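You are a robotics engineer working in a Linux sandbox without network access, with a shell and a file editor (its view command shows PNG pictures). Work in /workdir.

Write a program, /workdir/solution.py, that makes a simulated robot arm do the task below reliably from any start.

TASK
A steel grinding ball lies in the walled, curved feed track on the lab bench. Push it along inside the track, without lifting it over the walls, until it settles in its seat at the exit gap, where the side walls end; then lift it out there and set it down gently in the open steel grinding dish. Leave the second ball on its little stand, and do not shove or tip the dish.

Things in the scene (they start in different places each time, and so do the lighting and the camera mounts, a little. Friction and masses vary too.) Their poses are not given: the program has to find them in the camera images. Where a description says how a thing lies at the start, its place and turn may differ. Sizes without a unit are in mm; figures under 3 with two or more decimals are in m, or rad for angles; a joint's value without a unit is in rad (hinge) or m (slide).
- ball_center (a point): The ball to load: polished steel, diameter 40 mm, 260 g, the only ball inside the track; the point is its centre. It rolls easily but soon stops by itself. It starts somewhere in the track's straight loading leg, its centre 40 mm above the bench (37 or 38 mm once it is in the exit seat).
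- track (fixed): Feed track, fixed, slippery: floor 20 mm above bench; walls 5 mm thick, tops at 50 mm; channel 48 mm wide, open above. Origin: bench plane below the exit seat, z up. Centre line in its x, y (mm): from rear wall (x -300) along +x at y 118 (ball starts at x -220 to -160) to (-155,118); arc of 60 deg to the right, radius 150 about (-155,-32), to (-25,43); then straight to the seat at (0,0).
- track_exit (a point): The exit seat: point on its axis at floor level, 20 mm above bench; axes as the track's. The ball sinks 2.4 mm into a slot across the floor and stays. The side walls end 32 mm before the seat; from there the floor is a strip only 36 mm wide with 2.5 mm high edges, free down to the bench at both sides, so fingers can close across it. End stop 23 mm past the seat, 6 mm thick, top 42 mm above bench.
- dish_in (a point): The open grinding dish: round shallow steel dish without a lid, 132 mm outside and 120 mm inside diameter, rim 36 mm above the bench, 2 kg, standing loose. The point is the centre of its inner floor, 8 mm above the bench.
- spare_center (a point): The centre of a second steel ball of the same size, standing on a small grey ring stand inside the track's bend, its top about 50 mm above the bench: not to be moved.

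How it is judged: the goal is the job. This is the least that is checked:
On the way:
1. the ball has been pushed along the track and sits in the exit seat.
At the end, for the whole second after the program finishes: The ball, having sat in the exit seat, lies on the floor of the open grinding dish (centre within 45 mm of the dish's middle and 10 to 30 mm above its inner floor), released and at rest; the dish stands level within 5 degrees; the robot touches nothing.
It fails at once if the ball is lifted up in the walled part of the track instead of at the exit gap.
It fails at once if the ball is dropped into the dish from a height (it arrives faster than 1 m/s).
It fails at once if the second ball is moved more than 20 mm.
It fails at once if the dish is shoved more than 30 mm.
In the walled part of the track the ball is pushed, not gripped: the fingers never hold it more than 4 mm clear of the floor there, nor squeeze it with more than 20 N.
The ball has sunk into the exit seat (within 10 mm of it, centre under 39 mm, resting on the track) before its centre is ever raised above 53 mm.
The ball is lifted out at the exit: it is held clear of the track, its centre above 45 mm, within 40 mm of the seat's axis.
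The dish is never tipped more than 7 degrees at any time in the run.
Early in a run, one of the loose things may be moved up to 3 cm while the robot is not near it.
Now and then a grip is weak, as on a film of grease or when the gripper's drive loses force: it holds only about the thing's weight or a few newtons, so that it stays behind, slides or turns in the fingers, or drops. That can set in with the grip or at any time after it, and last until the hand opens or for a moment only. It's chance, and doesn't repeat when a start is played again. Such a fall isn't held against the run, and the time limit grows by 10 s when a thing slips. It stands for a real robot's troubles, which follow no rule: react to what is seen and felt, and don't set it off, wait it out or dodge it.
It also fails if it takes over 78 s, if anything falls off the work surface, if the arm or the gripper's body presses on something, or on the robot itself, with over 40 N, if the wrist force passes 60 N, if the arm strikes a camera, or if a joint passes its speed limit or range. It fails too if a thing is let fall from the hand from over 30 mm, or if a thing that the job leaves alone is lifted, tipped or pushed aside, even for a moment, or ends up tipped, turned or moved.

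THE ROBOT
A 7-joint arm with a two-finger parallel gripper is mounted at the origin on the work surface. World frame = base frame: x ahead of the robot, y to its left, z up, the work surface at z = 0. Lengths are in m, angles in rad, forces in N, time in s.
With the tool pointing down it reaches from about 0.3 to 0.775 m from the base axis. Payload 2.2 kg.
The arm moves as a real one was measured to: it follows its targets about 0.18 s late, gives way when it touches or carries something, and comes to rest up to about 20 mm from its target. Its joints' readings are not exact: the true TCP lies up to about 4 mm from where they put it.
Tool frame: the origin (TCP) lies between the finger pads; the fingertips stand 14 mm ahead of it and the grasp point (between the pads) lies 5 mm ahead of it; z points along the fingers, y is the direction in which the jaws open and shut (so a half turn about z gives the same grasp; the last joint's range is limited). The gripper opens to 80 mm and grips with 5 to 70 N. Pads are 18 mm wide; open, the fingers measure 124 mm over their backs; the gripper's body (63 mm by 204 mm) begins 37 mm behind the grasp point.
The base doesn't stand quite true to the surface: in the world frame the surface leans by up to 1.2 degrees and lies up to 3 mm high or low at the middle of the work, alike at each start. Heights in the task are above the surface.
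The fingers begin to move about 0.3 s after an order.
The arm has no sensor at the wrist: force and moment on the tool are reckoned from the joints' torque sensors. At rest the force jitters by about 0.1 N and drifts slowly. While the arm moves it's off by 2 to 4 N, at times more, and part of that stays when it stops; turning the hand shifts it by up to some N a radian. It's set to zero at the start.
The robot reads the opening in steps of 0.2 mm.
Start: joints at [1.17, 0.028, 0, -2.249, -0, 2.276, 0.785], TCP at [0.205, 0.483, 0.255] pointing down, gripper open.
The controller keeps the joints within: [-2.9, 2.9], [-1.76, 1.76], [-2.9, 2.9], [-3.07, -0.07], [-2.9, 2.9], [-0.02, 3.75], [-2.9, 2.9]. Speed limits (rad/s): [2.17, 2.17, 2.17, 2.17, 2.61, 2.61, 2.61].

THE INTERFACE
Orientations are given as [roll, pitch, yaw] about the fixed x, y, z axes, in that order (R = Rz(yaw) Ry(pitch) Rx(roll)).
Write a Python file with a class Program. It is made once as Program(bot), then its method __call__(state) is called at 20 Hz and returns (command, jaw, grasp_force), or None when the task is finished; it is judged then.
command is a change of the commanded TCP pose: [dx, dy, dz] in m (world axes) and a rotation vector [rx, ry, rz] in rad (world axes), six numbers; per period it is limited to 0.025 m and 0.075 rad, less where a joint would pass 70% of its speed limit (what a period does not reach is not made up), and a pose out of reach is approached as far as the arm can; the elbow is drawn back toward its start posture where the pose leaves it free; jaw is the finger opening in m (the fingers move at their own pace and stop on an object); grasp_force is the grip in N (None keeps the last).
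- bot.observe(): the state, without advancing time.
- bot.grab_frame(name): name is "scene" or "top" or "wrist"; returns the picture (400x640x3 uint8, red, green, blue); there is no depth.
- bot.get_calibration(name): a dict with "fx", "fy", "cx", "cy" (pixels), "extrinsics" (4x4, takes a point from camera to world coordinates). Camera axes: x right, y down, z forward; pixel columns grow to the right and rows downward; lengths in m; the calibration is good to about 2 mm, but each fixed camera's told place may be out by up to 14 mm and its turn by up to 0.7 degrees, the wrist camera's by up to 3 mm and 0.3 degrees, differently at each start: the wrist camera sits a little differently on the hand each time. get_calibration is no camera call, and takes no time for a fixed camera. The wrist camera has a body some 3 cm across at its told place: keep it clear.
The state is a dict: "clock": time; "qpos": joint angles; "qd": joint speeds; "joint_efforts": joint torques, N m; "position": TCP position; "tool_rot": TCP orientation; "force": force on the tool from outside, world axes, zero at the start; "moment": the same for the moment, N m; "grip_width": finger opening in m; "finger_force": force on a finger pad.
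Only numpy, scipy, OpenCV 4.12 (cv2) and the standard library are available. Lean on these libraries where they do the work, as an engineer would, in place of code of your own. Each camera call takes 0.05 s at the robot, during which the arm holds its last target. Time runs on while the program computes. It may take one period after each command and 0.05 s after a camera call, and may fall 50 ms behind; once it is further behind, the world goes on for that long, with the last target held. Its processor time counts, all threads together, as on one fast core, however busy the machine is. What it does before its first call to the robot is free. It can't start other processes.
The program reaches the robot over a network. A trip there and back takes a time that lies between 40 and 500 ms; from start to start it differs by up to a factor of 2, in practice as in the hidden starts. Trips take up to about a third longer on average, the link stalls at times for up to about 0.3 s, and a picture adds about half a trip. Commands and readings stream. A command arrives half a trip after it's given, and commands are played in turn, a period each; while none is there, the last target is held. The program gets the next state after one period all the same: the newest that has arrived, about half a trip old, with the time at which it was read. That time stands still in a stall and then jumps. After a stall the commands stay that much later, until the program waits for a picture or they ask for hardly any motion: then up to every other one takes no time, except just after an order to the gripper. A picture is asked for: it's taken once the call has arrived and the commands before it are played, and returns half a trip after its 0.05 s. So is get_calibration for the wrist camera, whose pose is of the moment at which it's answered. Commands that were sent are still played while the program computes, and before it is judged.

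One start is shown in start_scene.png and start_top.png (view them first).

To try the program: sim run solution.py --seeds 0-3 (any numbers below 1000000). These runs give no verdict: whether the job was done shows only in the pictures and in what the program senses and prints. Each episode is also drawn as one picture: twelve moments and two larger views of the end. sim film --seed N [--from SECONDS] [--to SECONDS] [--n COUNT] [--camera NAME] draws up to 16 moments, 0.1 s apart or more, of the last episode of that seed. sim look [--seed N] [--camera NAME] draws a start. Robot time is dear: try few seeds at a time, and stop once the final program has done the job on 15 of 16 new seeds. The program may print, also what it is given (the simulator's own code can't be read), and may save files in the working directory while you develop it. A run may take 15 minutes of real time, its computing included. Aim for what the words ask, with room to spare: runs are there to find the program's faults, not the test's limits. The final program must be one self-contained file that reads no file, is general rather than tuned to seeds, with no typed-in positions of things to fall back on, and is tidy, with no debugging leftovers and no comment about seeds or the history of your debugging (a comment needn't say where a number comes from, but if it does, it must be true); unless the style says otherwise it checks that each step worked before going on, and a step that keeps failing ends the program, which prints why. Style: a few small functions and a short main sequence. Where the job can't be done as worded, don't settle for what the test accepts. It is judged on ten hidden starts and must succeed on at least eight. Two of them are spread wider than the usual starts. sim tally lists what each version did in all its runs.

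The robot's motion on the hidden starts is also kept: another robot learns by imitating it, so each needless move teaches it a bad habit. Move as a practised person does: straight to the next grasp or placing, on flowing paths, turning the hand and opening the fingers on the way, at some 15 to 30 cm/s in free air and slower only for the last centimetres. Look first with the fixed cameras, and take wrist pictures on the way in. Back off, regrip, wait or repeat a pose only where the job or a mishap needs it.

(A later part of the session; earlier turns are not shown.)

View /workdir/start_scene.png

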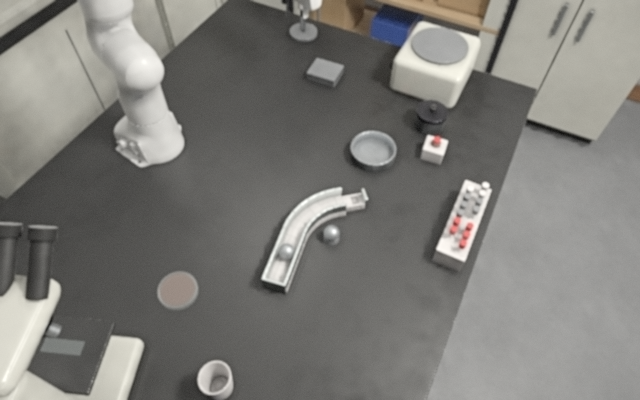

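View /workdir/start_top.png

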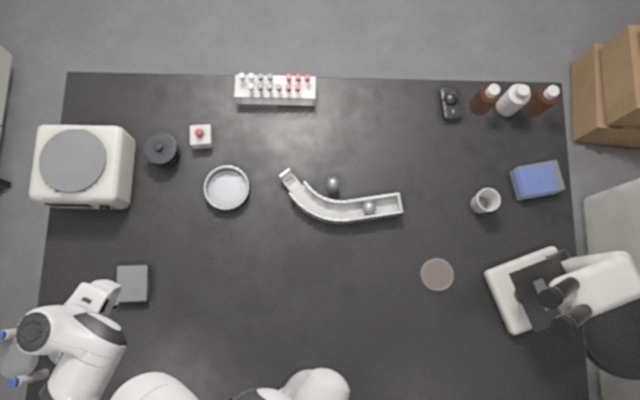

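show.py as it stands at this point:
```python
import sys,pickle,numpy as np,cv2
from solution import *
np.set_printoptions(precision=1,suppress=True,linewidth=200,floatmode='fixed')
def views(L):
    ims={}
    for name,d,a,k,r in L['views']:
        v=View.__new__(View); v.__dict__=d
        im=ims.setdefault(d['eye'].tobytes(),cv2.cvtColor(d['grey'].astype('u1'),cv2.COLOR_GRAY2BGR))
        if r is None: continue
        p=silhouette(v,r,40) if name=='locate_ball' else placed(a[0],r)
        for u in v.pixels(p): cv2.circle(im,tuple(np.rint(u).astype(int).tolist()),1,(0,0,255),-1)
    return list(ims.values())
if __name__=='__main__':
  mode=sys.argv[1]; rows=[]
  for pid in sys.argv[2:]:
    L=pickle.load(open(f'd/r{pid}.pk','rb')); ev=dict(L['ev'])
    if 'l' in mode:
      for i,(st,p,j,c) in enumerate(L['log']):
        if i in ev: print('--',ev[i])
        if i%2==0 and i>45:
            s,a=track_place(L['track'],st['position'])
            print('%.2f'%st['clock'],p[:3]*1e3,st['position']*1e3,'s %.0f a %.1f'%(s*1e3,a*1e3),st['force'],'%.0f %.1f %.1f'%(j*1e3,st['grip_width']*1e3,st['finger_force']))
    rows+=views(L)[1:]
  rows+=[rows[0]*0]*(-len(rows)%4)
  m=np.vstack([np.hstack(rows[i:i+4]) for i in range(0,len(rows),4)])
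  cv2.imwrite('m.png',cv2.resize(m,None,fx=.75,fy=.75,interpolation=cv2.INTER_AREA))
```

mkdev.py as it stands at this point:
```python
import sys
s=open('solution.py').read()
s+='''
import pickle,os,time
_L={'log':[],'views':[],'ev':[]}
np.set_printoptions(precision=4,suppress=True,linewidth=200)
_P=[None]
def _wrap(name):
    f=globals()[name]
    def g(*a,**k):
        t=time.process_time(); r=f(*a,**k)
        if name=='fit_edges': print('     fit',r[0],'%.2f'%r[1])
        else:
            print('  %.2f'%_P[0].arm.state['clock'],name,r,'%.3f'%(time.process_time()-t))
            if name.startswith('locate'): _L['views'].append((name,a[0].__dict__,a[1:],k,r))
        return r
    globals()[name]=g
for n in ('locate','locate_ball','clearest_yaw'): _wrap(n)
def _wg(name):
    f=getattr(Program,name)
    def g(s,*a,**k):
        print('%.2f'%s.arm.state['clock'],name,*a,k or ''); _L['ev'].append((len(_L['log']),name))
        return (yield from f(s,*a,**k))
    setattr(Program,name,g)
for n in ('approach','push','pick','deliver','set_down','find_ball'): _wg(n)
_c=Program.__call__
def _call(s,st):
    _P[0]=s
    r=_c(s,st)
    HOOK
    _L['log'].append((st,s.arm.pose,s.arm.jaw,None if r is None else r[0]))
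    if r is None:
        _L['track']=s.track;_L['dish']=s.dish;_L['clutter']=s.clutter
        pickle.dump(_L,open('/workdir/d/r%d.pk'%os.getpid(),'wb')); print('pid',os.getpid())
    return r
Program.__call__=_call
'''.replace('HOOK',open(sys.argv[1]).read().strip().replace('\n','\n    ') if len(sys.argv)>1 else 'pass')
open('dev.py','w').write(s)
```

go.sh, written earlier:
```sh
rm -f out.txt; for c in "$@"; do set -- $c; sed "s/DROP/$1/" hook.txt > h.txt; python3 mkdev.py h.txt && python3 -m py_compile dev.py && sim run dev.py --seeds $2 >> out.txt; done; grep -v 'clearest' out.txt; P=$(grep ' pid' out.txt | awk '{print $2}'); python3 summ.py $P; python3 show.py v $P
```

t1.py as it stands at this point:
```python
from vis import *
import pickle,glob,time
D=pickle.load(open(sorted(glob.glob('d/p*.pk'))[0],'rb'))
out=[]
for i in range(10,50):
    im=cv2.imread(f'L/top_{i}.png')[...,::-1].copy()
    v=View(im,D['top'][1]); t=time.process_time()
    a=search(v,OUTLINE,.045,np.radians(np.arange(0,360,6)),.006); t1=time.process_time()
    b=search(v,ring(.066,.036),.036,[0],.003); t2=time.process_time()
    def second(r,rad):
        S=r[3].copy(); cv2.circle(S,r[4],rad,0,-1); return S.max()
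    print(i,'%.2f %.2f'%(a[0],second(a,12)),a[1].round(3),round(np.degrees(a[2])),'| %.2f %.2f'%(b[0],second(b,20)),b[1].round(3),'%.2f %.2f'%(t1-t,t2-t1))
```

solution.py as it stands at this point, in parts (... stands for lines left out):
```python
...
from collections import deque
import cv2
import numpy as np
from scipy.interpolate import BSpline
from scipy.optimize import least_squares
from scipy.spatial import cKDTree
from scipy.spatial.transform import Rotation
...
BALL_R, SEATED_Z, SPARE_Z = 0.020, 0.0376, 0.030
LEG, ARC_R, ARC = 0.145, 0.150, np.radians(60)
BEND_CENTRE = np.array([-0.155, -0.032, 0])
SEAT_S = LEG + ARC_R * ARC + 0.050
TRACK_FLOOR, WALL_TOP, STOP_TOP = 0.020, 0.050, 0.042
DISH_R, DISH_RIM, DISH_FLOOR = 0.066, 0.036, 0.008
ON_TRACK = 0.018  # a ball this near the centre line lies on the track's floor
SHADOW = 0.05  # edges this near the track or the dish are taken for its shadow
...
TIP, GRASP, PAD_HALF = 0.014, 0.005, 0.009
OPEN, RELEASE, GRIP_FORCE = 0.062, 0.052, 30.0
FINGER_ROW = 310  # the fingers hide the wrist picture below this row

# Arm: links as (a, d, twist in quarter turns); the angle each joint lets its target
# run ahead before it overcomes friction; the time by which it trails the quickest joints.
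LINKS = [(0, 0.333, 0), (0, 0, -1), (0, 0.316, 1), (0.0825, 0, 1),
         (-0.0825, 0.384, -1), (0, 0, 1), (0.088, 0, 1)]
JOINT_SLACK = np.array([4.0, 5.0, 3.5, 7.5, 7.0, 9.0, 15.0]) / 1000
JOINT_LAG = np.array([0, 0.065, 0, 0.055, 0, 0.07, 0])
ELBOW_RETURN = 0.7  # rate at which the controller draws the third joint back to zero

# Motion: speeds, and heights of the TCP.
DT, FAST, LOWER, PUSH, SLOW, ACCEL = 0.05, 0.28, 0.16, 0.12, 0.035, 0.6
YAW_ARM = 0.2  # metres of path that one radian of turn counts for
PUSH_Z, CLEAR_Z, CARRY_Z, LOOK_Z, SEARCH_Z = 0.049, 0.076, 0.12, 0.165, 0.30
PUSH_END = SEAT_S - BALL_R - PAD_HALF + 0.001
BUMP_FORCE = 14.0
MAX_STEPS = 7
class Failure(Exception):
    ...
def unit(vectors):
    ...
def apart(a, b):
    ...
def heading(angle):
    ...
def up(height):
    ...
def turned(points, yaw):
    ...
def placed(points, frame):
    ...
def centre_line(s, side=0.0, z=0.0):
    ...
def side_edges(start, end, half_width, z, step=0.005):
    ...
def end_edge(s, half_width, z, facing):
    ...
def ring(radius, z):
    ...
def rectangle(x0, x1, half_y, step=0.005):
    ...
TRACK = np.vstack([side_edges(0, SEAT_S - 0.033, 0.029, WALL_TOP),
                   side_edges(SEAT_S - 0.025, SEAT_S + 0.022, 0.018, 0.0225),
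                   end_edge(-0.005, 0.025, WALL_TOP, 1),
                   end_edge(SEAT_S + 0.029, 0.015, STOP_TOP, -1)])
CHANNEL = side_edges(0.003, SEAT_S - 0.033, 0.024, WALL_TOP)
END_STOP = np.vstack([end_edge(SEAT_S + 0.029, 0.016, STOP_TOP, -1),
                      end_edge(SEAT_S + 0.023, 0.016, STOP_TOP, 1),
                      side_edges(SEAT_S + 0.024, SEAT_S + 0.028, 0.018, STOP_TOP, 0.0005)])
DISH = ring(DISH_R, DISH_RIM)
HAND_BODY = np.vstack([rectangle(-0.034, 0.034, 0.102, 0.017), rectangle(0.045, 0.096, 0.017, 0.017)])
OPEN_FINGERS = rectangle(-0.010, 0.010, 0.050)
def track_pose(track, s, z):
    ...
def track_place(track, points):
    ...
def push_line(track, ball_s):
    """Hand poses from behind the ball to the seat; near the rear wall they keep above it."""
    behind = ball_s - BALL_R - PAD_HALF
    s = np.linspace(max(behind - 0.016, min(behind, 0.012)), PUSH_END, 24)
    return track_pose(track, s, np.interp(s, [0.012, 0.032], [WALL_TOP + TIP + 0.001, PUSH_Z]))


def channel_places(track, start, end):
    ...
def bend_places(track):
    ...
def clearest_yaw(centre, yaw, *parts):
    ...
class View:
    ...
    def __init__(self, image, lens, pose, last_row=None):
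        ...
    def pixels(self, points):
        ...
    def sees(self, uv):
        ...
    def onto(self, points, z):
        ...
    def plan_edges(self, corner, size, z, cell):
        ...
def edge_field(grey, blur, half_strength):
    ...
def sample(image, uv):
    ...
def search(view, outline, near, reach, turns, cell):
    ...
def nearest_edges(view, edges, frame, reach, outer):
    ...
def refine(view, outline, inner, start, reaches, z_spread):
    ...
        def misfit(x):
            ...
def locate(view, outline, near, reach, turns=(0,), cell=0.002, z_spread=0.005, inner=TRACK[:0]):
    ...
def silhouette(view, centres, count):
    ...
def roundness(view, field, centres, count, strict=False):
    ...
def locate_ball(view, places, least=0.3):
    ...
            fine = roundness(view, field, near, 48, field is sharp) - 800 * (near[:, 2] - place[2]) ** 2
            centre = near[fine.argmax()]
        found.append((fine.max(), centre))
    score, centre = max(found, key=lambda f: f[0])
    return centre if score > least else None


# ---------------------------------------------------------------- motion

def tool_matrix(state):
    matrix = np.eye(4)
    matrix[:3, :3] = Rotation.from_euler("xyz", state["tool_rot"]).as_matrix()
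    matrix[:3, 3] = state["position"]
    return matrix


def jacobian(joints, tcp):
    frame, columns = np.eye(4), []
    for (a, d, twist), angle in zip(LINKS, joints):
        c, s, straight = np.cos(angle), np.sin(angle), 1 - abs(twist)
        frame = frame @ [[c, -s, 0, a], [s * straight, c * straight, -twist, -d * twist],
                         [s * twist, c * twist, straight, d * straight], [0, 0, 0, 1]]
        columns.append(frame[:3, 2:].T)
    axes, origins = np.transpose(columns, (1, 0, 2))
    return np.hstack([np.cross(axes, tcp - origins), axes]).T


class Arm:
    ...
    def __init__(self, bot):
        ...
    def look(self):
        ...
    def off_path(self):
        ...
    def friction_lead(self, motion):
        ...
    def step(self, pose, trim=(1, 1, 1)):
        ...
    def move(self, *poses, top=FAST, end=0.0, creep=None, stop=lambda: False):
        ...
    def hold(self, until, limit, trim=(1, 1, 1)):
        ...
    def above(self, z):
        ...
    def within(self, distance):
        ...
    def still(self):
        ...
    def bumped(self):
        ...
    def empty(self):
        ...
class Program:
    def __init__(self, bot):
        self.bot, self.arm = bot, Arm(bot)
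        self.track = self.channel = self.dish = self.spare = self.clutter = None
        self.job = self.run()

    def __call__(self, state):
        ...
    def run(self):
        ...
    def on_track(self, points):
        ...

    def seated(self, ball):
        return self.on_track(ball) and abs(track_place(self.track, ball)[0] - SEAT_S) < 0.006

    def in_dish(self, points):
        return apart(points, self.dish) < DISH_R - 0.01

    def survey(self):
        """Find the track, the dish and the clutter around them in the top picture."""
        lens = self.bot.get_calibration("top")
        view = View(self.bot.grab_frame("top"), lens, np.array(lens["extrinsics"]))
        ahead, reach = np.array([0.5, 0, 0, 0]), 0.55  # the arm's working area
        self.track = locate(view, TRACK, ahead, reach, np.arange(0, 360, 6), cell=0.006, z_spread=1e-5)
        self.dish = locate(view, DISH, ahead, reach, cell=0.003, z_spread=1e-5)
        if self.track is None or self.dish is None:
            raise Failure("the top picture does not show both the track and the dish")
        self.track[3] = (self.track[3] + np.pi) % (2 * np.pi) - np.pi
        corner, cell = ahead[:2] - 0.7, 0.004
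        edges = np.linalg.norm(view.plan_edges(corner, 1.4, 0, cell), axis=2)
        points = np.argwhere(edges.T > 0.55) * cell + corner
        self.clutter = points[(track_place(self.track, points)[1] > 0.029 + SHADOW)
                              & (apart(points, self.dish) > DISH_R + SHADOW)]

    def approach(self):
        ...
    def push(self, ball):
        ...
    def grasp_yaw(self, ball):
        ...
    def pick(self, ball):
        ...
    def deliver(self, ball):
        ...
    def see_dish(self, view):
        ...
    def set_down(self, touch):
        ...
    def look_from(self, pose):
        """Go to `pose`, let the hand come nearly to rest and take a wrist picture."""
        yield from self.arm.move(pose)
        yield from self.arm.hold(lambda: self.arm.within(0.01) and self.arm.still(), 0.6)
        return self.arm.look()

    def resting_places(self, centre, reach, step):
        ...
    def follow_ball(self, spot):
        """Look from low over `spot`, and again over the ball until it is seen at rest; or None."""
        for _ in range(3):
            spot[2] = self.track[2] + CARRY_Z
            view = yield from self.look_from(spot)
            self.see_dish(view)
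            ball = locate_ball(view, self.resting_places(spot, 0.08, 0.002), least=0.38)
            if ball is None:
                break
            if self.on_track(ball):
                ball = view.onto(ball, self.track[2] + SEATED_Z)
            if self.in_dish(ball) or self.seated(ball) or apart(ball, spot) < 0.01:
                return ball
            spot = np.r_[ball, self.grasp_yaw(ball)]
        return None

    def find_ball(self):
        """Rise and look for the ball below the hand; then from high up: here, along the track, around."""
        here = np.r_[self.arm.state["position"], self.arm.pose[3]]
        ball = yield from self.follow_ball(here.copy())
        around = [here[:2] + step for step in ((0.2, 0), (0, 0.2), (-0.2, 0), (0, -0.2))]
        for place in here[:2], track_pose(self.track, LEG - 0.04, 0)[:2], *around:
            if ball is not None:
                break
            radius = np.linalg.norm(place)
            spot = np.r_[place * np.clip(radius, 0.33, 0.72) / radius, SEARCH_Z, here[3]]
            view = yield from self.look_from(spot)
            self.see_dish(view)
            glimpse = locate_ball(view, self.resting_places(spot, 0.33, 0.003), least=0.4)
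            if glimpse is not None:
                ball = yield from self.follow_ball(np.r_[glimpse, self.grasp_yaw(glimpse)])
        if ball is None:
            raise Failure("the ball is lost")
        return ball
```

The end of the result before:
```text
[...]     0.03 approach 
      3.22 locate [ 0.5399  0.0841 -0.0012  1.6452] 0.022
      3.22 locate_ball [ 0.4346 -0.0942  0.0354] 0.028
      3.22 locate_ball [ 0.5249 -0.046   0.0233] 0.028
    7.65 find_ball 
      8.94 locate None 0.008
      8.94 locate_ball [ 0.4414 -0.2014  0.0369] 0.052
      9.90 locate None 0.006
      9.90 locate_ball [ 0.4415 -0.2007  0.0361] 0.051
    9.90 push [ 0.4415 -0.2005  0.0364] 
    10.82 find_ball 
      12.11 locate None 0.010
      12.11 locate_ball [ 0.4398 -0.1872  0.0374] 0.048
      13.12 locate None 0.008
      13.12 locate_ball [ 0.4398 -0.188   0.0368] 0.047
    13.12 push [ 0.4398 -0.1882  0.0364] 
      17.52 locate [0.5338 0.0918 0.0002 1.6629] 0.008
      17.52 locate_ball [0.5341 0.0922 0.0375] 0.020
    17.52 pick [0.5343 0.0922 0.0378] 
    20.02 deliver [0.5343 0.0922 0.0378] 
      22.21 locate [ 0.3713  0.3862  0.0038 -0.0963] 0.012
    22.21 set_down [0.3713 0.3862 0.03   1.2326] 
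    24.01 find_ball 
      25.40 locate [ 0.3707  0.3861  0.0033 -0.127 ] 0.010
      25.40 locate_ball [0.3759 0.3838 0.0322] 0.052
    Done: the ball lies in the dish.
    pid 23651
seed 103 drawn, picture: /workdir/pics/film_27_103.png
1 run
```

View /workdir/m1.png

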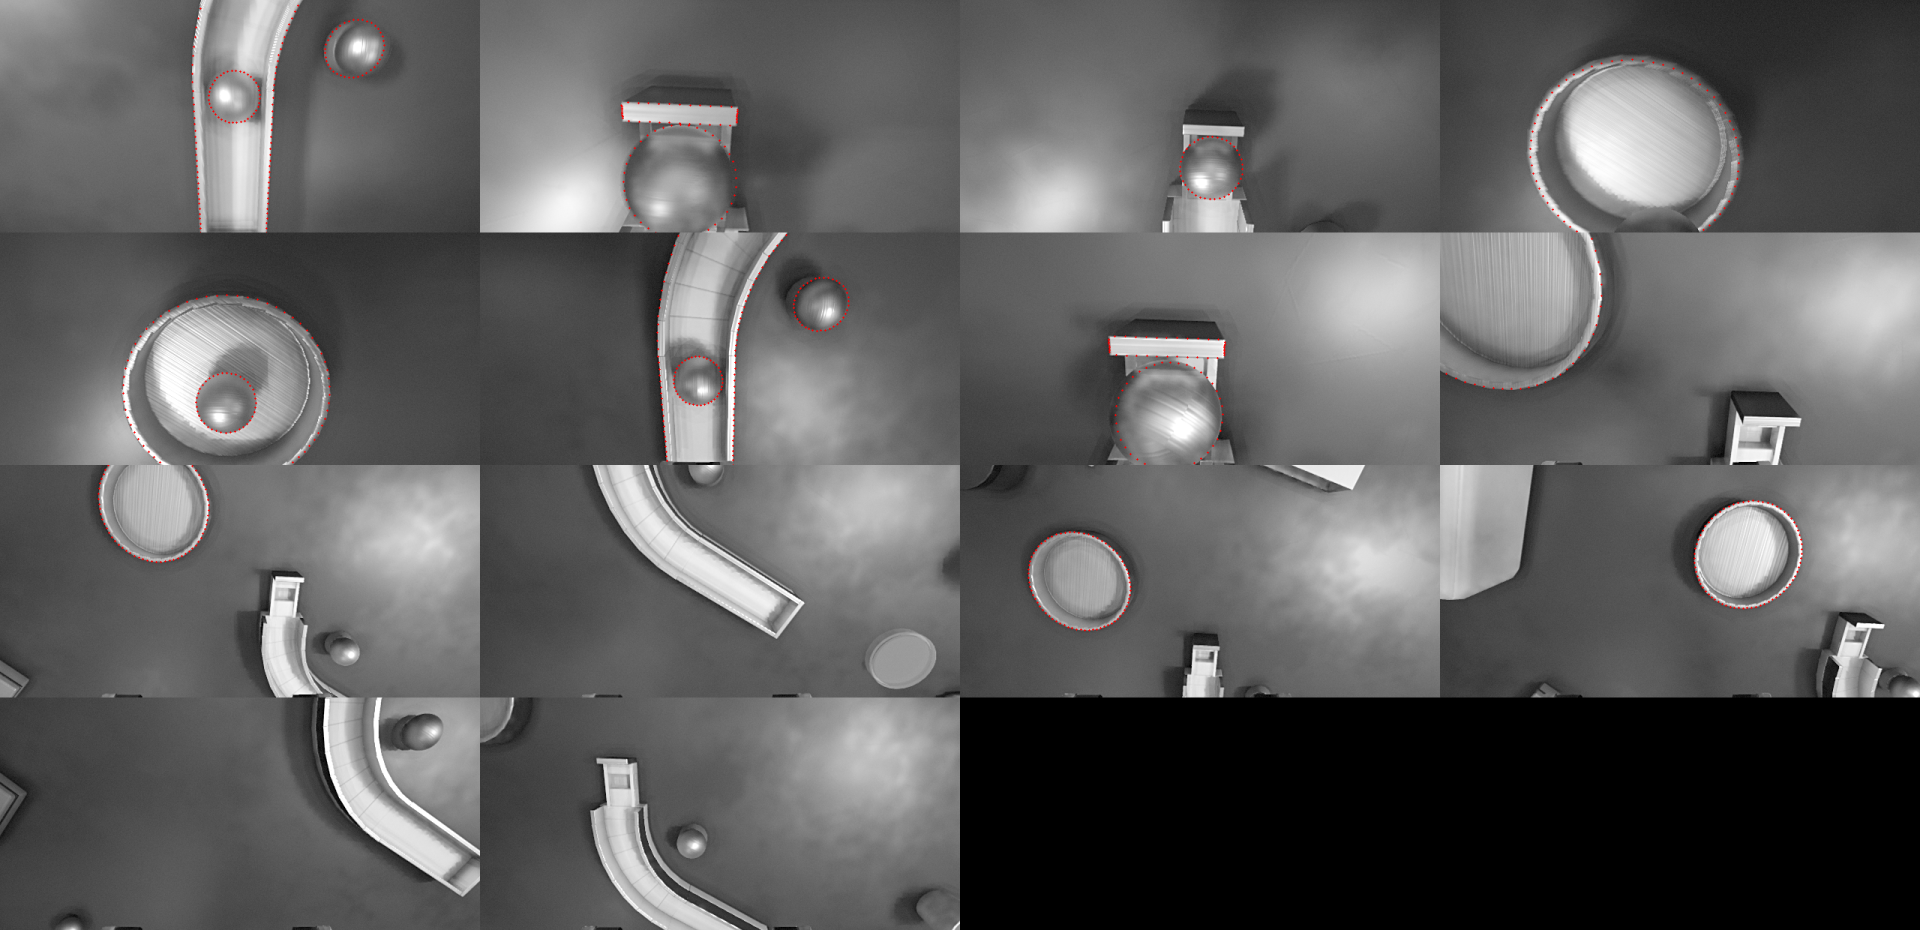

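```bash
cd /workdir; sim film --seed 102 --from 9.6 --to 13.5 --n 12 --camera scene; python3 show.py l 23651 | awk '$1>9.8 && $1<14.9'; cp $(ls -t pics/part* | head -1) m1.png
```

View /workdir/pics/film_26_102.png

```text
picture: /workdir/pics/part_1_102.png
10.06 [ 443.4 -209.8  115.3] [ 438.3 -202.2  118.9] s 17 a 5.8 [-2.4  0.7 -1.3] 0 0.5 0.0
10.17 [ 445.9 -219.8  106.7] [ 438.5 -202.2  118.9] s 16 a 5.6 [-3.0  0.8 -1.1] 0 0.5 0.0
10.27 [ 447.8 -227.2   90.9] [ 440.0 -203.6  118.2] s 15 a 4.2 [-3.0  2.4 -0.9] 0 0.5 0.0
10.37 [ 448.2 -228.9   77.2] [ 442.8 -209.2  115.1] s 10 a 2.0 [-2.1  4.1  1.4] 0 0.5 0.0
10.47 [ 448.3 -229.0   68.8] [ 445.6 -219.0  106.3] s 0 a 0.7 [-0.5  1.4  2.1] 0 0.5 0.0
10.57 [ 447.5 -220.8   63.8] [ 445.9 -227.4   91.2] s 0 a 9.1 [-0.9  1.1  0.6] 0 0.5 0.0
10.67 [ 446.3 -209.5   60.4] [ 444.9 -230.9   76.4] s 0 a 12.6 [-1.5  0.6 -0.3] 0 0.5 0.0
10.77 [ 445.3 -199.2   54.4] [ 444.0 -228.9   64.8] s 0 a 10.7 [-1.7  0.2 -1.2] 0 0.5 0.0
10.87 [ 445.2 -200.9   58.6] [ 445.6 -223.8   62.1] s 0 a 5.5 [-1.6 -1.1  0.9] 0 0.5 0.0
10.97 [ 445.0 -204.9   68.3] [ 448.2 -216.9   61.7] s 1 a 2.6 [-3.7 -4.3 12.5] 0 0.5 6.6
11.07 [ 444.7 -211.1   83.5] [ 450.6 -211.0   61.9] s 7 a 5.6 [-1.5 -0.6  1.6] 0 0.5 1.2
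11.17 [ 444.4 -217.7   99.6] [ 450.7 -208.5   62.6] s 10 a 5.9 [-2.0 -0.5 -1.5] 0 0.5 0.1
11.27 [ 444.1 -222.4  111.1] [ 449.5 -209.3   68.5] s 8 a 4.6 [-1.4  1.6 -2.7] 0 0.5 0.0
11.37 [ 444.0 -225.2  117.9] [ 448.9 -213.2   82.1] s 5 a 3.7 [-1.6  2.6 -1.5] 0 0.5 0.0
11.47 [ 444.0 -225.6  118.8] [ 448.8 -219.4   99.1] s 0 a 3.3 [-1.1  1.5 -0.8] 0 0.5 0.0
11.56 [ 444.0 -225.6  118.8] [ 448.3 -224.8  112.3] s 0 a 7.0 [-1.8  1.1 -0.5] 0 0.5 0.0
11.67 [ 444.0 -225.6  118.8] [ 447.7 -228.4  120.2] s 0 a 10.3 [-0.3  0.8 -1.4] 0 0.5 0.0
11.77 [ 444.0 -225.6  118.8] [ 446.3 -228.1  119.8] s 0 a 9.8 [ 0.4  0.9 -0.8] 0 0.5 0.0
11.87 [ 444.0 -225.6  118.8] [ 443.9 -226.9  117.9] s 0 a 8.8 [0.0 0.3 0.2] 0 0.5 0.0
11.97 [ 443.8 -224.1  118.8] [ 442.5 -226.1  116.9] s 0 a 8.4 [-0.1 -0.3 -0.2] 0 0.5 0.0
12.28 [ 443.0 -216.6  118.8] [ 442.4 -225.5  116.6] s 0 a 8.0 [-0.2 -0.5 -0.3] 0 0.5 0.0
12.38 [ 441.6 -203.5  118.8] [ 442.5 -225.3  116.6] s 0 a 7.7 [-0.3 -0.9  0.0] 0 0.5 0.0
12.47 [ 440.4 -192.7  118.8] [ 443.0 -222.5  116.1] s 0 a 5.0 [-0.1 -0.9  0.3] 0 0.5 0.0
12.57 [ 439.8 -187.4  118.8] [ 443.4 -215.3  115.1] s 4 a 2.1 [-0.9 -1.5 -1.0] 0 0.5 0.0
12.68 [ 439.8 -187.4  118.8] [ 443.2 -203.5  114.3] s 15 a 1.0 [-1.8  0.1 -1.9] 0 0.5 0.0
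12.78 [ 439.8 -187.4  118.8] [ 443.3 -191.9  114.6] s 26 a 0.2 [-1.0  0.2 -2.9] 0 0.5 0.0
12.88 [ 439.8 -187.4  118.8] [ 443.4 -185.4  115.6] s 33 a 0.9 [ 0.4 -0.1 -2.2] 0 0.5 0.0
12.97 [ 440.1 -188.8  118.4] [ 443.0 -184.6  116.6] s 34 a 0.6 [-0.1 -0.8 -2.5] 0 0.5 0.0
13.28 [ 441.8 -195.5  115.5] [ 441.9 -185.1  117.8] s 34 a 0.5 [ 0.4  0.7 -2.5] 0 0.5 0.0
13.38 [ 444.4 -206.0  107.5] [ 441.7 -185.7  117.8] s 33 a 0.8 [ 0.4  1.5 -2.3] 0 0.5 0.0
13.47 [ 446.5 -214.4   92.0] [ 441.6 -188.9  118.3] s 30 a 1.2 [ 0.5  2.2 -0.9] 0 0.5 0.0
13.57 [ 447.0 -216.5   78.0] [ 441.1 -195.9  117.3] s 23 a 2.4 [-0.9  1.9  0.8] 0 0.5 0.0
13.68 [ 447.0 -216.5   68.8] [ 441.1 -205.8  110.2] s 13 a 3.4 [0.3 0.6 0.9] 0 0.5 0.0
13.78 [ 446.4 -209.8   60.4] [ 440.3 -213.6   95.9] s 5 a 5.0 [-0.8 -0.3  0.6] 0 0.5 0.0
13.88 [ 445.3 -199.4   54.5] [ 439.6 -216.0   80.8] s 3 a 5.9 [-1.0 -0.9  1.1] 0 0.5 0.0
13.97 [ 444.3 -188.9   48.9] [ 438.8 -214.0   67.4] s 5 a 6.5 [-1.6  0.4 -0.7] 0 0.5 0.0
14.07 [ 443.1 -177.0   47.8] [ 439.4 -209.5   61.5] s 10 a 5.5 [-2.6 -2.0  4.5] 0 0.5 1.9
14.18 [ 442.0 -165.1   47.8] [ 441.1 -202.0   59.4] s 16 a 3.0 [-1.8 -2.3 -0.6] 0 0.5 0.5
14.28 [ 440.8 -153.1   47.8] [ 442.0 -189.5   54.4] s 29 a 0.9 [-1.6 -0.8 -1.2] 0 0.5 0.3
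14.32 [ 439.6 -141.2   47.8] [ 442.6 -183.8   53.2] s 34 a 0.3 [-1.8 -0.0 -0.4] 0 0.5 0.3
14.47 [ 438.4 -129.3   47.8] [ 445.0 -162.9   50.0] s 55 a 4.7 [-0.5 -0.7  0.2] 0 0.5 0.2
14.57 [ 437.3 -117.3   47.8] [ 445.3 -152.9   48.3] s 65 a 6.0 [ 0.1 -1.9  0.2] 0 0.5 0.2
14.68 [ 436.1 -105.4   47.8] [ 444.7 -144.5   46.6] s 74 a 6.2 [ 0.3 -1.9 -0.0] 0 0.5 0.3
14.78 [434.9 -93.4  47.8] [ 443.5 -135.0   45.2] s 83 a 5.9 [-0.0 -1.0 -0.9] 0 0.5 0.3
14.88 [433.8 -81.5  47.8] [ 442.0 -123.7   44.4] s 94 a 5.6 [-0.6 -1.1 -1.0] 0 0.5 0.3
```

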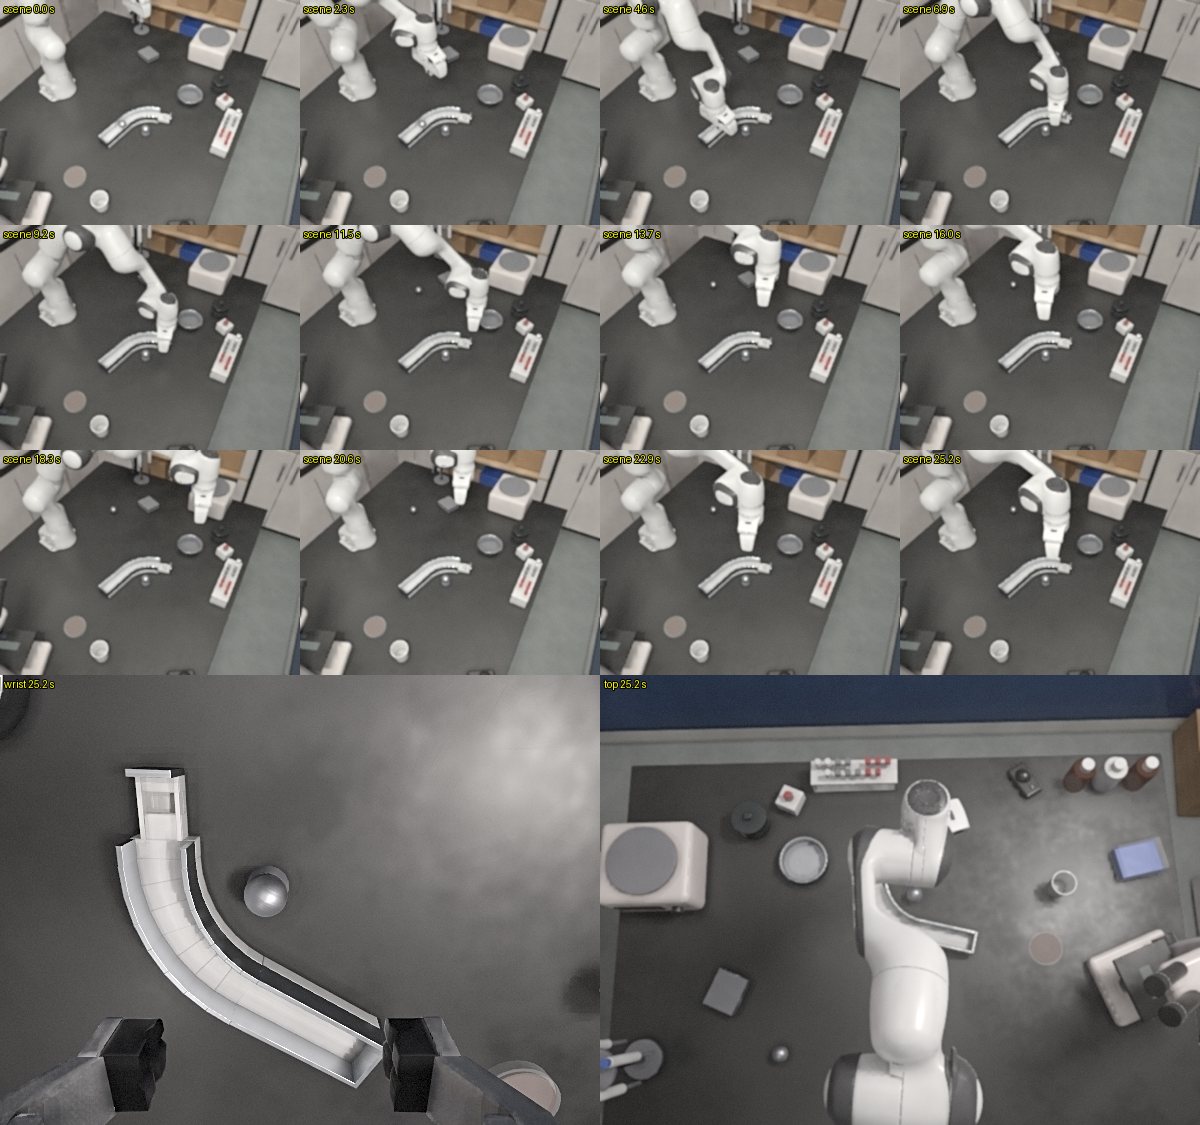

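```bash
cd /workdir; python3 - <<'E'
s=open('solution.py').read()
def rep(a,b):
    global s
    assert s.count(a)==1,a
    s=s.replace(a,b)
rep("max(behind - 0.016, min(behind, 0.012))","max(behind - 0.016, np.clip(behind, 0, 0.012))")
rep("[0.012, 0.032], [WALL_TOP + TIP + 0.001, PUSH_Z]","[0.016, 0.036], [WALL_TOP + TIP + 0.003, PUSH_Z]")
rep('''def jacobian(joints, tcp):
    frame''','''def joint_axes(joints):
    """Directions and origins of the joints' axes."""
    frame''')
rep('''    axes, origins = np.transpose(columns, (1, 0, 2))
''','''    return np.transpose(columns, (1, 0, 2))


def jacobian(joints, tcp):
    axes, origins = joint_axes(joints)
''')
rep('''# ---------------------------------------------------------------- motion
''','''def glints(view):
    """How much each pixel looks like a small bright spot, as the light makes on a ball."""
    grey = cv2.GaussianBlur(view.grey, (0, 0), 2)
    xx, xy, yy = (cv2.Sobel(grey, -1, 2 - k, k, scale=1 / 4) for k in range(3))
    return -(xx + yy) / 2 - cv2.magnitude((xx - yy) / 2, xy)


def new_glint(view, earlier, skeleton, z):
    """The point at height `z` that glints now but did not earlier, off the arm; or None."""
    fresh = glints(view) - cv2.dilate(glints(earlier), np.ones((5, 5))).clip(0)
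    for points in np.linspace(skeleton[:-1], skeleton[1:], 8):
        for point, uv in zip(points, view.pixels(points)):
            cv2.circle(fresh, np.rint(uv).astype(int), int(ARM_R * view.focal / (view.eye[2] - point[2])), 0, -1)
    places = rectangle(-0.1, REACH[1], REACH[1], 0.002) + [0, 0, z]
    places = places[np.linalg.norm(places, axis=1) < REACH[1]]
    uv = np.rint(view.pixels(places)).astype(int)
    seen = view.sees(uv)
    scores = fresh[uv[seen, 1], uv[seen, 0]]
    print("glint", scores.max(), places[seen][scores.argmax()])
    return places[seen][scores.argmax()] if scores.max() > 1.5 else None


# ---------------------------------------------------------------- motion
''')
rep("ELBOW_RETURN =","REACH, ARM_R = (0.30, 0.775), 0.12\nELBOW_RETURN =")
rep("self.track = self.channel = self.dish = self.spare = self.clutter = None","self.first_view = self.track = self.channel = self.dish = self.spare = self.clutter = None")
rep('''    def survey(self):
        """Find the track, the dish and the clutter around them in the top picture."""
        lens = self.bot.get_calibration("top")
        view = View(self.bot.grab_frame("top"), lens, np.array(lens["extrinsics"]))
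''','''    def top_view(self):
        lens = self.bot.get_calibration("top")
        return View(self.bot.grab_frame("top"), lens, np.array(lens["extrinsics"]))

    def survey(self):
        """Find the track, the dish and the clutter around them in the top picture."""
        view = self.first_view = self.top_view()
''')
rep('''        """Go to `pose`, let the hand come nearly to rest and take a wrist picture."""
        yield from self.arm.move(pose)
        yield from self.arm.hold(lambda: self.arm.within(0.01) and self.arm.still(), 0.6)
        return self.arm.look()
''','''        """Go to `pose`, arching over the clutter if it is far, and take a wrist picture at rest."""
        arm, radius = self.arm, np.hypot(*pose[:2])
        pose = np.r_[pose[:2] * np.clip(radius, *REACH) / radius, pose[2:]]
        arch = [np.r_[end[:2], SEARCH_Z, end[3]] for end in (arm.pose, pose)] if apart(pose, arm.pose) > 0.15 else []
        yield from arm.move(*arch, pose)
        yield from arm.hold(lambda: arm.within(0.01) and arm.still(), 0.6)
        return arm.look()
''')
a=s.index("    def find_ball(self)")
s=s[:a]+'''    def glimpses(self, here):
        """Look for a runaway ball with the top camera, and from high over the likely places."""
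        for place in here, track_pose(self.track, LEG - 0.04, 0), self.dish, None:
            skeleton = np.vstack([[0, 0, 0], joint_axes(self.arm.state["qpos"])[1], self.arm.state["position"]])
            glint = new_glint(self.top_view(), self.first_view, skeleton, self.track[2] + 2 * BALL_R)
            if glint is not None:
                yield from ()
'''
s=s[:a]+'''    def glimpse_from_top(self):
        skeleton = np.vstack([[0, 0, 0], joint_axes(self.arm.state["qpos"])[1], self.arm.state["position"]])
        return new_glint(self.top_view(), self.first_view, skeleton, self.track[2] + 2 * BALL_R)

    def find_ball(self):
        """Rise and look for the ball below the hand; failing that, from high over the likely places."""
        here = np.r_[self.arm.state["position"], self.arm.pose[3]]
        ball = yield from self.follow_ball(here)
        for place in here, track_pose(self.track, LEG - 0.04, 0), self.dish, here:
            if ball is not None:
                break
            view = yield from self.look_from(np.r_[place[:2], SEARCH_Z, here[3]])
            self.see_dish(view)
            glimpses = locate_ball(view, self.resting_places(place, 0.33, 0.003), least=0.4), self.glimpse_from_top()
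            for glimpse in glimpses:
                if ball is None and glimpse is not None:
                    ball = yield from self.follow_ball(np.r_[glimpse, self.grasp_yaw(glimpse)])
        if ball is None:
            raise Failure("the ball is lost")
        return ball
'''
rep("""            spot[2] = self.track[2] + CARRY_Z
            view = yield from self.look_from(spot)
""","""            view = yield from self.look_from(np.r_[spot[:2], self.track[2] + CARRY_Z, spot[3]])
""")
open('solution.py','w').write(s)
E
cat > tg.py <<'E'
import pickle,glob,time
from solution import *
D=pickle.load(open(sorted(glob.glob('d/p*.pk'))[0],'rb')); c=D['top'][1]
sk=np.vstack([[0,0,0],joint_axes(D['st']['qpos'])[1],D['st']['position']])
for i in range(10,50,2):
    im=cv2.imread(f'L/top_{i}.png')[...,::-1].copy(); v=View(im,c,c['extrinsics'])
    tr=locate(v,TRACK,np.array([.5,0,0,0]),.55,np.arange(0,360,6),cell=.006,z_spread=1e-5)
    im2=im.copy(); u=v.pixels(placed(np.array([-.132,.036,.03]),tr)); m=np.zeros(im.shape[:2],'u1'); cv2.circle(m,np.rint(u).astype(int),14,255,-1)
    e=View(cv2.inpaint(im,m,3,cv2.INPAINT_TELEA),c,c['extrinsics']); t=time.process_time()
    x=new_glint(v,e,sk,.04); print('   ',None if x is None else turned(x-tr[:3],-tr[3]).round(3),'%.2f'%(time.process_time()-t))
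E
python3 tg.py | paste - -
```

```text
glint 9.348271 [ 0.546 -0.001  0.04 ]	    [-0.133  0.045  0.04 ] 0.09
glint 8.426841 [0.552 0.047 0.04 ]	    [-0.131  0.034  0.04 ] 0.11
glint 6.5295157 [ 0.6   -0.185  0.04 ]	    [-0.136  0.027  0.04 ] 0.08
glint 8.758666 [ 0.532 -0.053  0.04 ]	    [-0.149  0.036  0.04 ] 0.09
glint 7.8907557 [ 0.552 -0.081  0.04 ]	    [-0.135  0.025  0.04 ] 0.08
glint 7.529659 [ 0.55  -0.161  0.04 ]	    [-0.13   0.033  0.04 ] 0.08
glint 8.9601345 [ 0.642 -0.097  0.04 ]	    [-0.139  0.024  0.04 ] 0.08
glint 7.969825 [ 0.484 -0.173  0.04 ]	    [-0.119  0.036  0.04 ] 0.09
glint 8.324441 [ 0.668 -0.109  0.04 ]	    [-0.131  0.027  0.04 ] 0.08
glint 8.46618 [ 0.602 -0.019  0.04 ]	    [-0.135  0.029  0.04 ] 0.08
glint 8.58285 [ 0.574 -0.157  0.04 ]	    [-0.141  0.029  0.04 ] 0.07
glint 8.663851 [0.556 0.085 0.04 ]	    [-0.121  0.029  0.04 ] 0.09
glint 8.405736 [ 0.498 -0.023  0.04 ]	    [-0.138  0.038  0.04 ] 0.08
glint 8.681085 [ 0.594 -0.051  0.04 ]	    [-0.138  0.015  0.04 ] 0.09
glint 8.126525 [ 0.568 -0.191  0.04 ]	    [-0.138  0.024  0.04 ] 0.09
glint 8.143109 [ 0.484 -0.127  0.04 ]	    [-0.124  0.038  0.04 ] 0.09
glint 8.447819 [ 0.576 -0.191  0.04 ]	    [-0.143  0.023  0.04 ] 0.09
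glint 7.7079816 [ 0.668 -0.101  0.04 ]	    [-0.123  0.03   0.04 ] 0.08
glint 8.237883 [ 0.666 -0.191  0.04 ]	    [-0.13   0.043  0.04 ] 0.09
glint 9.083176 [0.606 0.049 0.04 ]	    [-0.119  0.02   0.04 ] 0.10
```

```bash
cd /workdir; sed -i 's/scores.max() > 1.5/scores.max() > 2.5/' solution.py; bash go.sh "6 102" "5 104" "8 105" "28 106" | grep -v ' locate \|locate_ball \[' ; cp m.png m1.png
python3 mkdev.py; cat >> dev.py <<'E'
_ap=Program.approach
def _ap2(s):
    ball=yield from _ap(s); a=s.arm; b=track_place(s.track,ball)[0]
    yield from a.move(track_pose(s.track,b+.045,.11),track_pose(s.track,b+.045,CLEAR_Z))
    yield from a.move(track_pose(s.track,b+.045,PUSH_Z),top=.08)
    yield from a.move(track_pose(s.track,.048,PUSH_Z),top=.05)
    yield from a.hold(lambda:False,.6)
    return (yield from s.find_ball())
Program.approach=_ap2
E
python3 -m py_compile dev.py && sim run dev.py --seeds 103 > out2.txt; grep -v 'clearest\| locate' out2.txt
```

```text
seed 102: ran (36.99 s, 1.05 s of it while the program computed)
  peaks (forces smoothed over 0.04 s; joint_speed as a share of its limit): {'wrist_N': 30.27, 'joint_speed': 0.41}
  printed:
    0.03 approach 
    3.12 push [ 0.4303 -0.0797  0.0354] 
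    7.18 pick [0.5853 0.0695 0.0344] 
    9.08 deliver [0.5853 0.0695 0.0344] 
    10.03 find_ball 
      11.35 locate_ball None 0.044
      12.77 locate_ball None 0.124
    glint 7.579689 [0.142  0.327  0.0368]
    17.32 pick [0.1223 0.3231 0.0141] 
    19.93 find_ball 
    21.25 pick [0.1224 0.327  0.0126] 
    23.87 find_ball 
    25.24 pick [0.1228 0.323  0.014 ] 
    27.86 find_ball 
    29.18 pick [0.1229 0.3233 0.0154] 
    31.78 find_ball 
    33.10 pick [0.1237 0.3235 0.0168] 
    34.27 find_ball 
    Stopped: the ball is not in the dish after 7 pushes and grasps.
    pid 25197
seed 102 drawn, picture: /workdir/pics/film_28_102.png
1 run
seed 104: ran (44.6 s, 1.89 s of it while the program computed)
  peaks (forces smoothed over 0.04 s; joint_speed as a share of its limit): {'wrist_N': 4.04, 'joint_speed': 0.55}
  printed:
    0.03 approach 
    3.01 push [ 0.5008 -0.0272  0.0362] 
    7.06 pick [0.68   0.1245 0.0375] 
    9.01 deliver [0.68   0.1245 0.0375] 
    9.96 find_ball 
      11.28 locate_ball None 0.052
      12.72 locate_ball None 0.136
    glint 8.613692 [ 0.7    -0.217   0.0399]
      20.18 locate_ball None 0.115
    glint 8.963154 [ 0.7    -0.217   0.0399]
      29.02 locate_ball None 0.108
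    glint 8.746941 [ 0.7    -0.217   0.0399]
      38.07 locate_ball None 0.121
    glint 8.631974 [ 0.7    -0.217   0.0399]
    Stopped: the ball is lost.
    pid 26216
seed 104 drawn, picture: /workdir/pics/film_29_104.png
1 run
seed 105: ran (25.42 s, 0.74 s of it while the program computed)
  peaks (forces smoothed over 0.04 s; joint_speed as a share of its limit): {'wrist_N': 24.53, 'joint_speed': 0.35}
  printed:
    0.03 approach 
    3.04 push [ 0.5425 -0.0199  0.0354] 
    7.12 pick [0.6815 0.1658 0.0367] 
    9.03 deliver [0.6815 0.1658 0.0367] 
    10.07 find_ball 
    12.67 pick [0.623  0.2301 0.0198] 
    13.57 find_ball 
    14.94 pick [0.6231 0.2304 0.0204] 
    15.75 find_ball 
    17.07 pick [0.6231 0.2302 0.0211] 
    17.98 find_ball 
    19.48 pick [0.6239 0.23   0.0218] 
    20.28 find_ball 
    21.60 pick [0.624  0.2295 0.0204] 
    22.41 find_ball 
    Stopped: the ball is not in the dish after 7 pushes and grasps.
    pid 27744
seed 105 drawn, picture: /workdir/pics/film_30_105.png
1 run
seed 106: ran (15.57 s, 0.4 s of it while the program computed)
  peaks (forces smoothed over 0.04 s; joint_speed as a share of its limit): {'wrist_N': 15.89, 'joint_speed': 0.36}
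  printed:
    0.04 approach 
    3.74 push [ 0.5177 -0.1332  0.0331] 
    7.45 pick [0.6602 0.0164 0.0349] 
    9.41 deliver [0.6602 0.0164 0.0349] 
    11.05 set_down [0.5389 0.2288 0.027  0.8173] 
    12.70 find_ball 
    Done: the ball lies in the dish.
    pid 28916
seed 106 drawn, picture: /workdir/pics/film_31_106.png
1 run
25197 push 3.9s xy4.7 z2.2 F4 pad0.3 | pick 2.1s xy5.0 z5.0 F3 | deliver 0.9s xy5.3 z0.6 F6 w36.1 | find_ball 7.1s xy0.0 z0.0 F5 | pick 2.7s xy4.4 z6.7 F18 | find_ball 1.2s xy8.2 z5.2 F18 | pick 2.7s xy5.5 z7.8 F66 | find_ball 1.2s xy4.8 z6.3 F12 | pick 2.7s xy4.1 z6.3 F9 | find_ball 1.1s xy7.4 z4.8 F9 | pick 2.7s xy4.7 z4.8 F18 | find_ball 1.2s xy4.5 z3.3 F13 | pick 1.2s xy4.6 z0.0 F3 | find_ball 1.2s xy5.2 z0.1 F73
26216 push 4.0s xy4.6 z2.6 F4 pad0.5 | pick 2.0s xy5.4 z2.5 F5 | deliver 0.9s xy4.9 z0.6 F6 w32.2 | find_ball 33.0s xy0.0 z0.0 F5
27744 push 4.0s xy6.6 z3.7 F6 pad0.4 | pick 2.0s xy5.3 z2.1 F5 | deliver 1.0s xy5.6 z0.6 F8 w36.1 | find_ball 2.4s xy0.0 z0.0 F3 | pick 1.0s xy3.2 z0.0 F2 | find_ball 1.2s xy2.9 z0.1 F25 | pick 0.9s xy4.7 z0.0 F3 | find_ball 1.2s xy5.0 z0.1 F21 | pick 1.0s xy6.8 z0.0 F4 | find_ball 1.2s xy4.1 z0.1 F18 | pick 1.0s xy6.3 z0.0 F3 | find_ball 1.1s xy6.3 z0.2 F94 | pick 0.9s xy7.0 z0.0 F4 | find_ball 1.3s xy6.6 z0.2 F73
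28916 push 3.9s xy4.7 z4.5 F5 pad0.7 | pick 2.0s xy5.1 z1.9 F4 | deliver 1.4s xy6.0 z0.4 F8 w38.8 | set_down 1.7s xy7.0 z11.5 F14 | find_ball 1.2s xy5.0 z6.7 F5
seed 103: ran (23.03 s, 0.47 s of it while the program computed)
  peaks (forces smoothed over 0.04 s; joint_speed as a share of its limit): {'wrist_N': 9.76, 'joint_speed': 0.42}
  printed:
    0.03 approach 
    7.58 find_ball 
    9.78 push [ 0.4417 -0.2004  0.0364] 
    14.12 pick [0.5279 0.0911 0.0376] 
    16.27 deliver [0.5279 0.0911 0.0376] 
    18.43 set_down [0.3687 0.393  0.03   1.2326] 
    20.23 find_ball 
    Done: the ball lies in the dish.
    pid 29736
seed 103 drawn, picture: /workdir/pics/film_32_103.png
1 run
```

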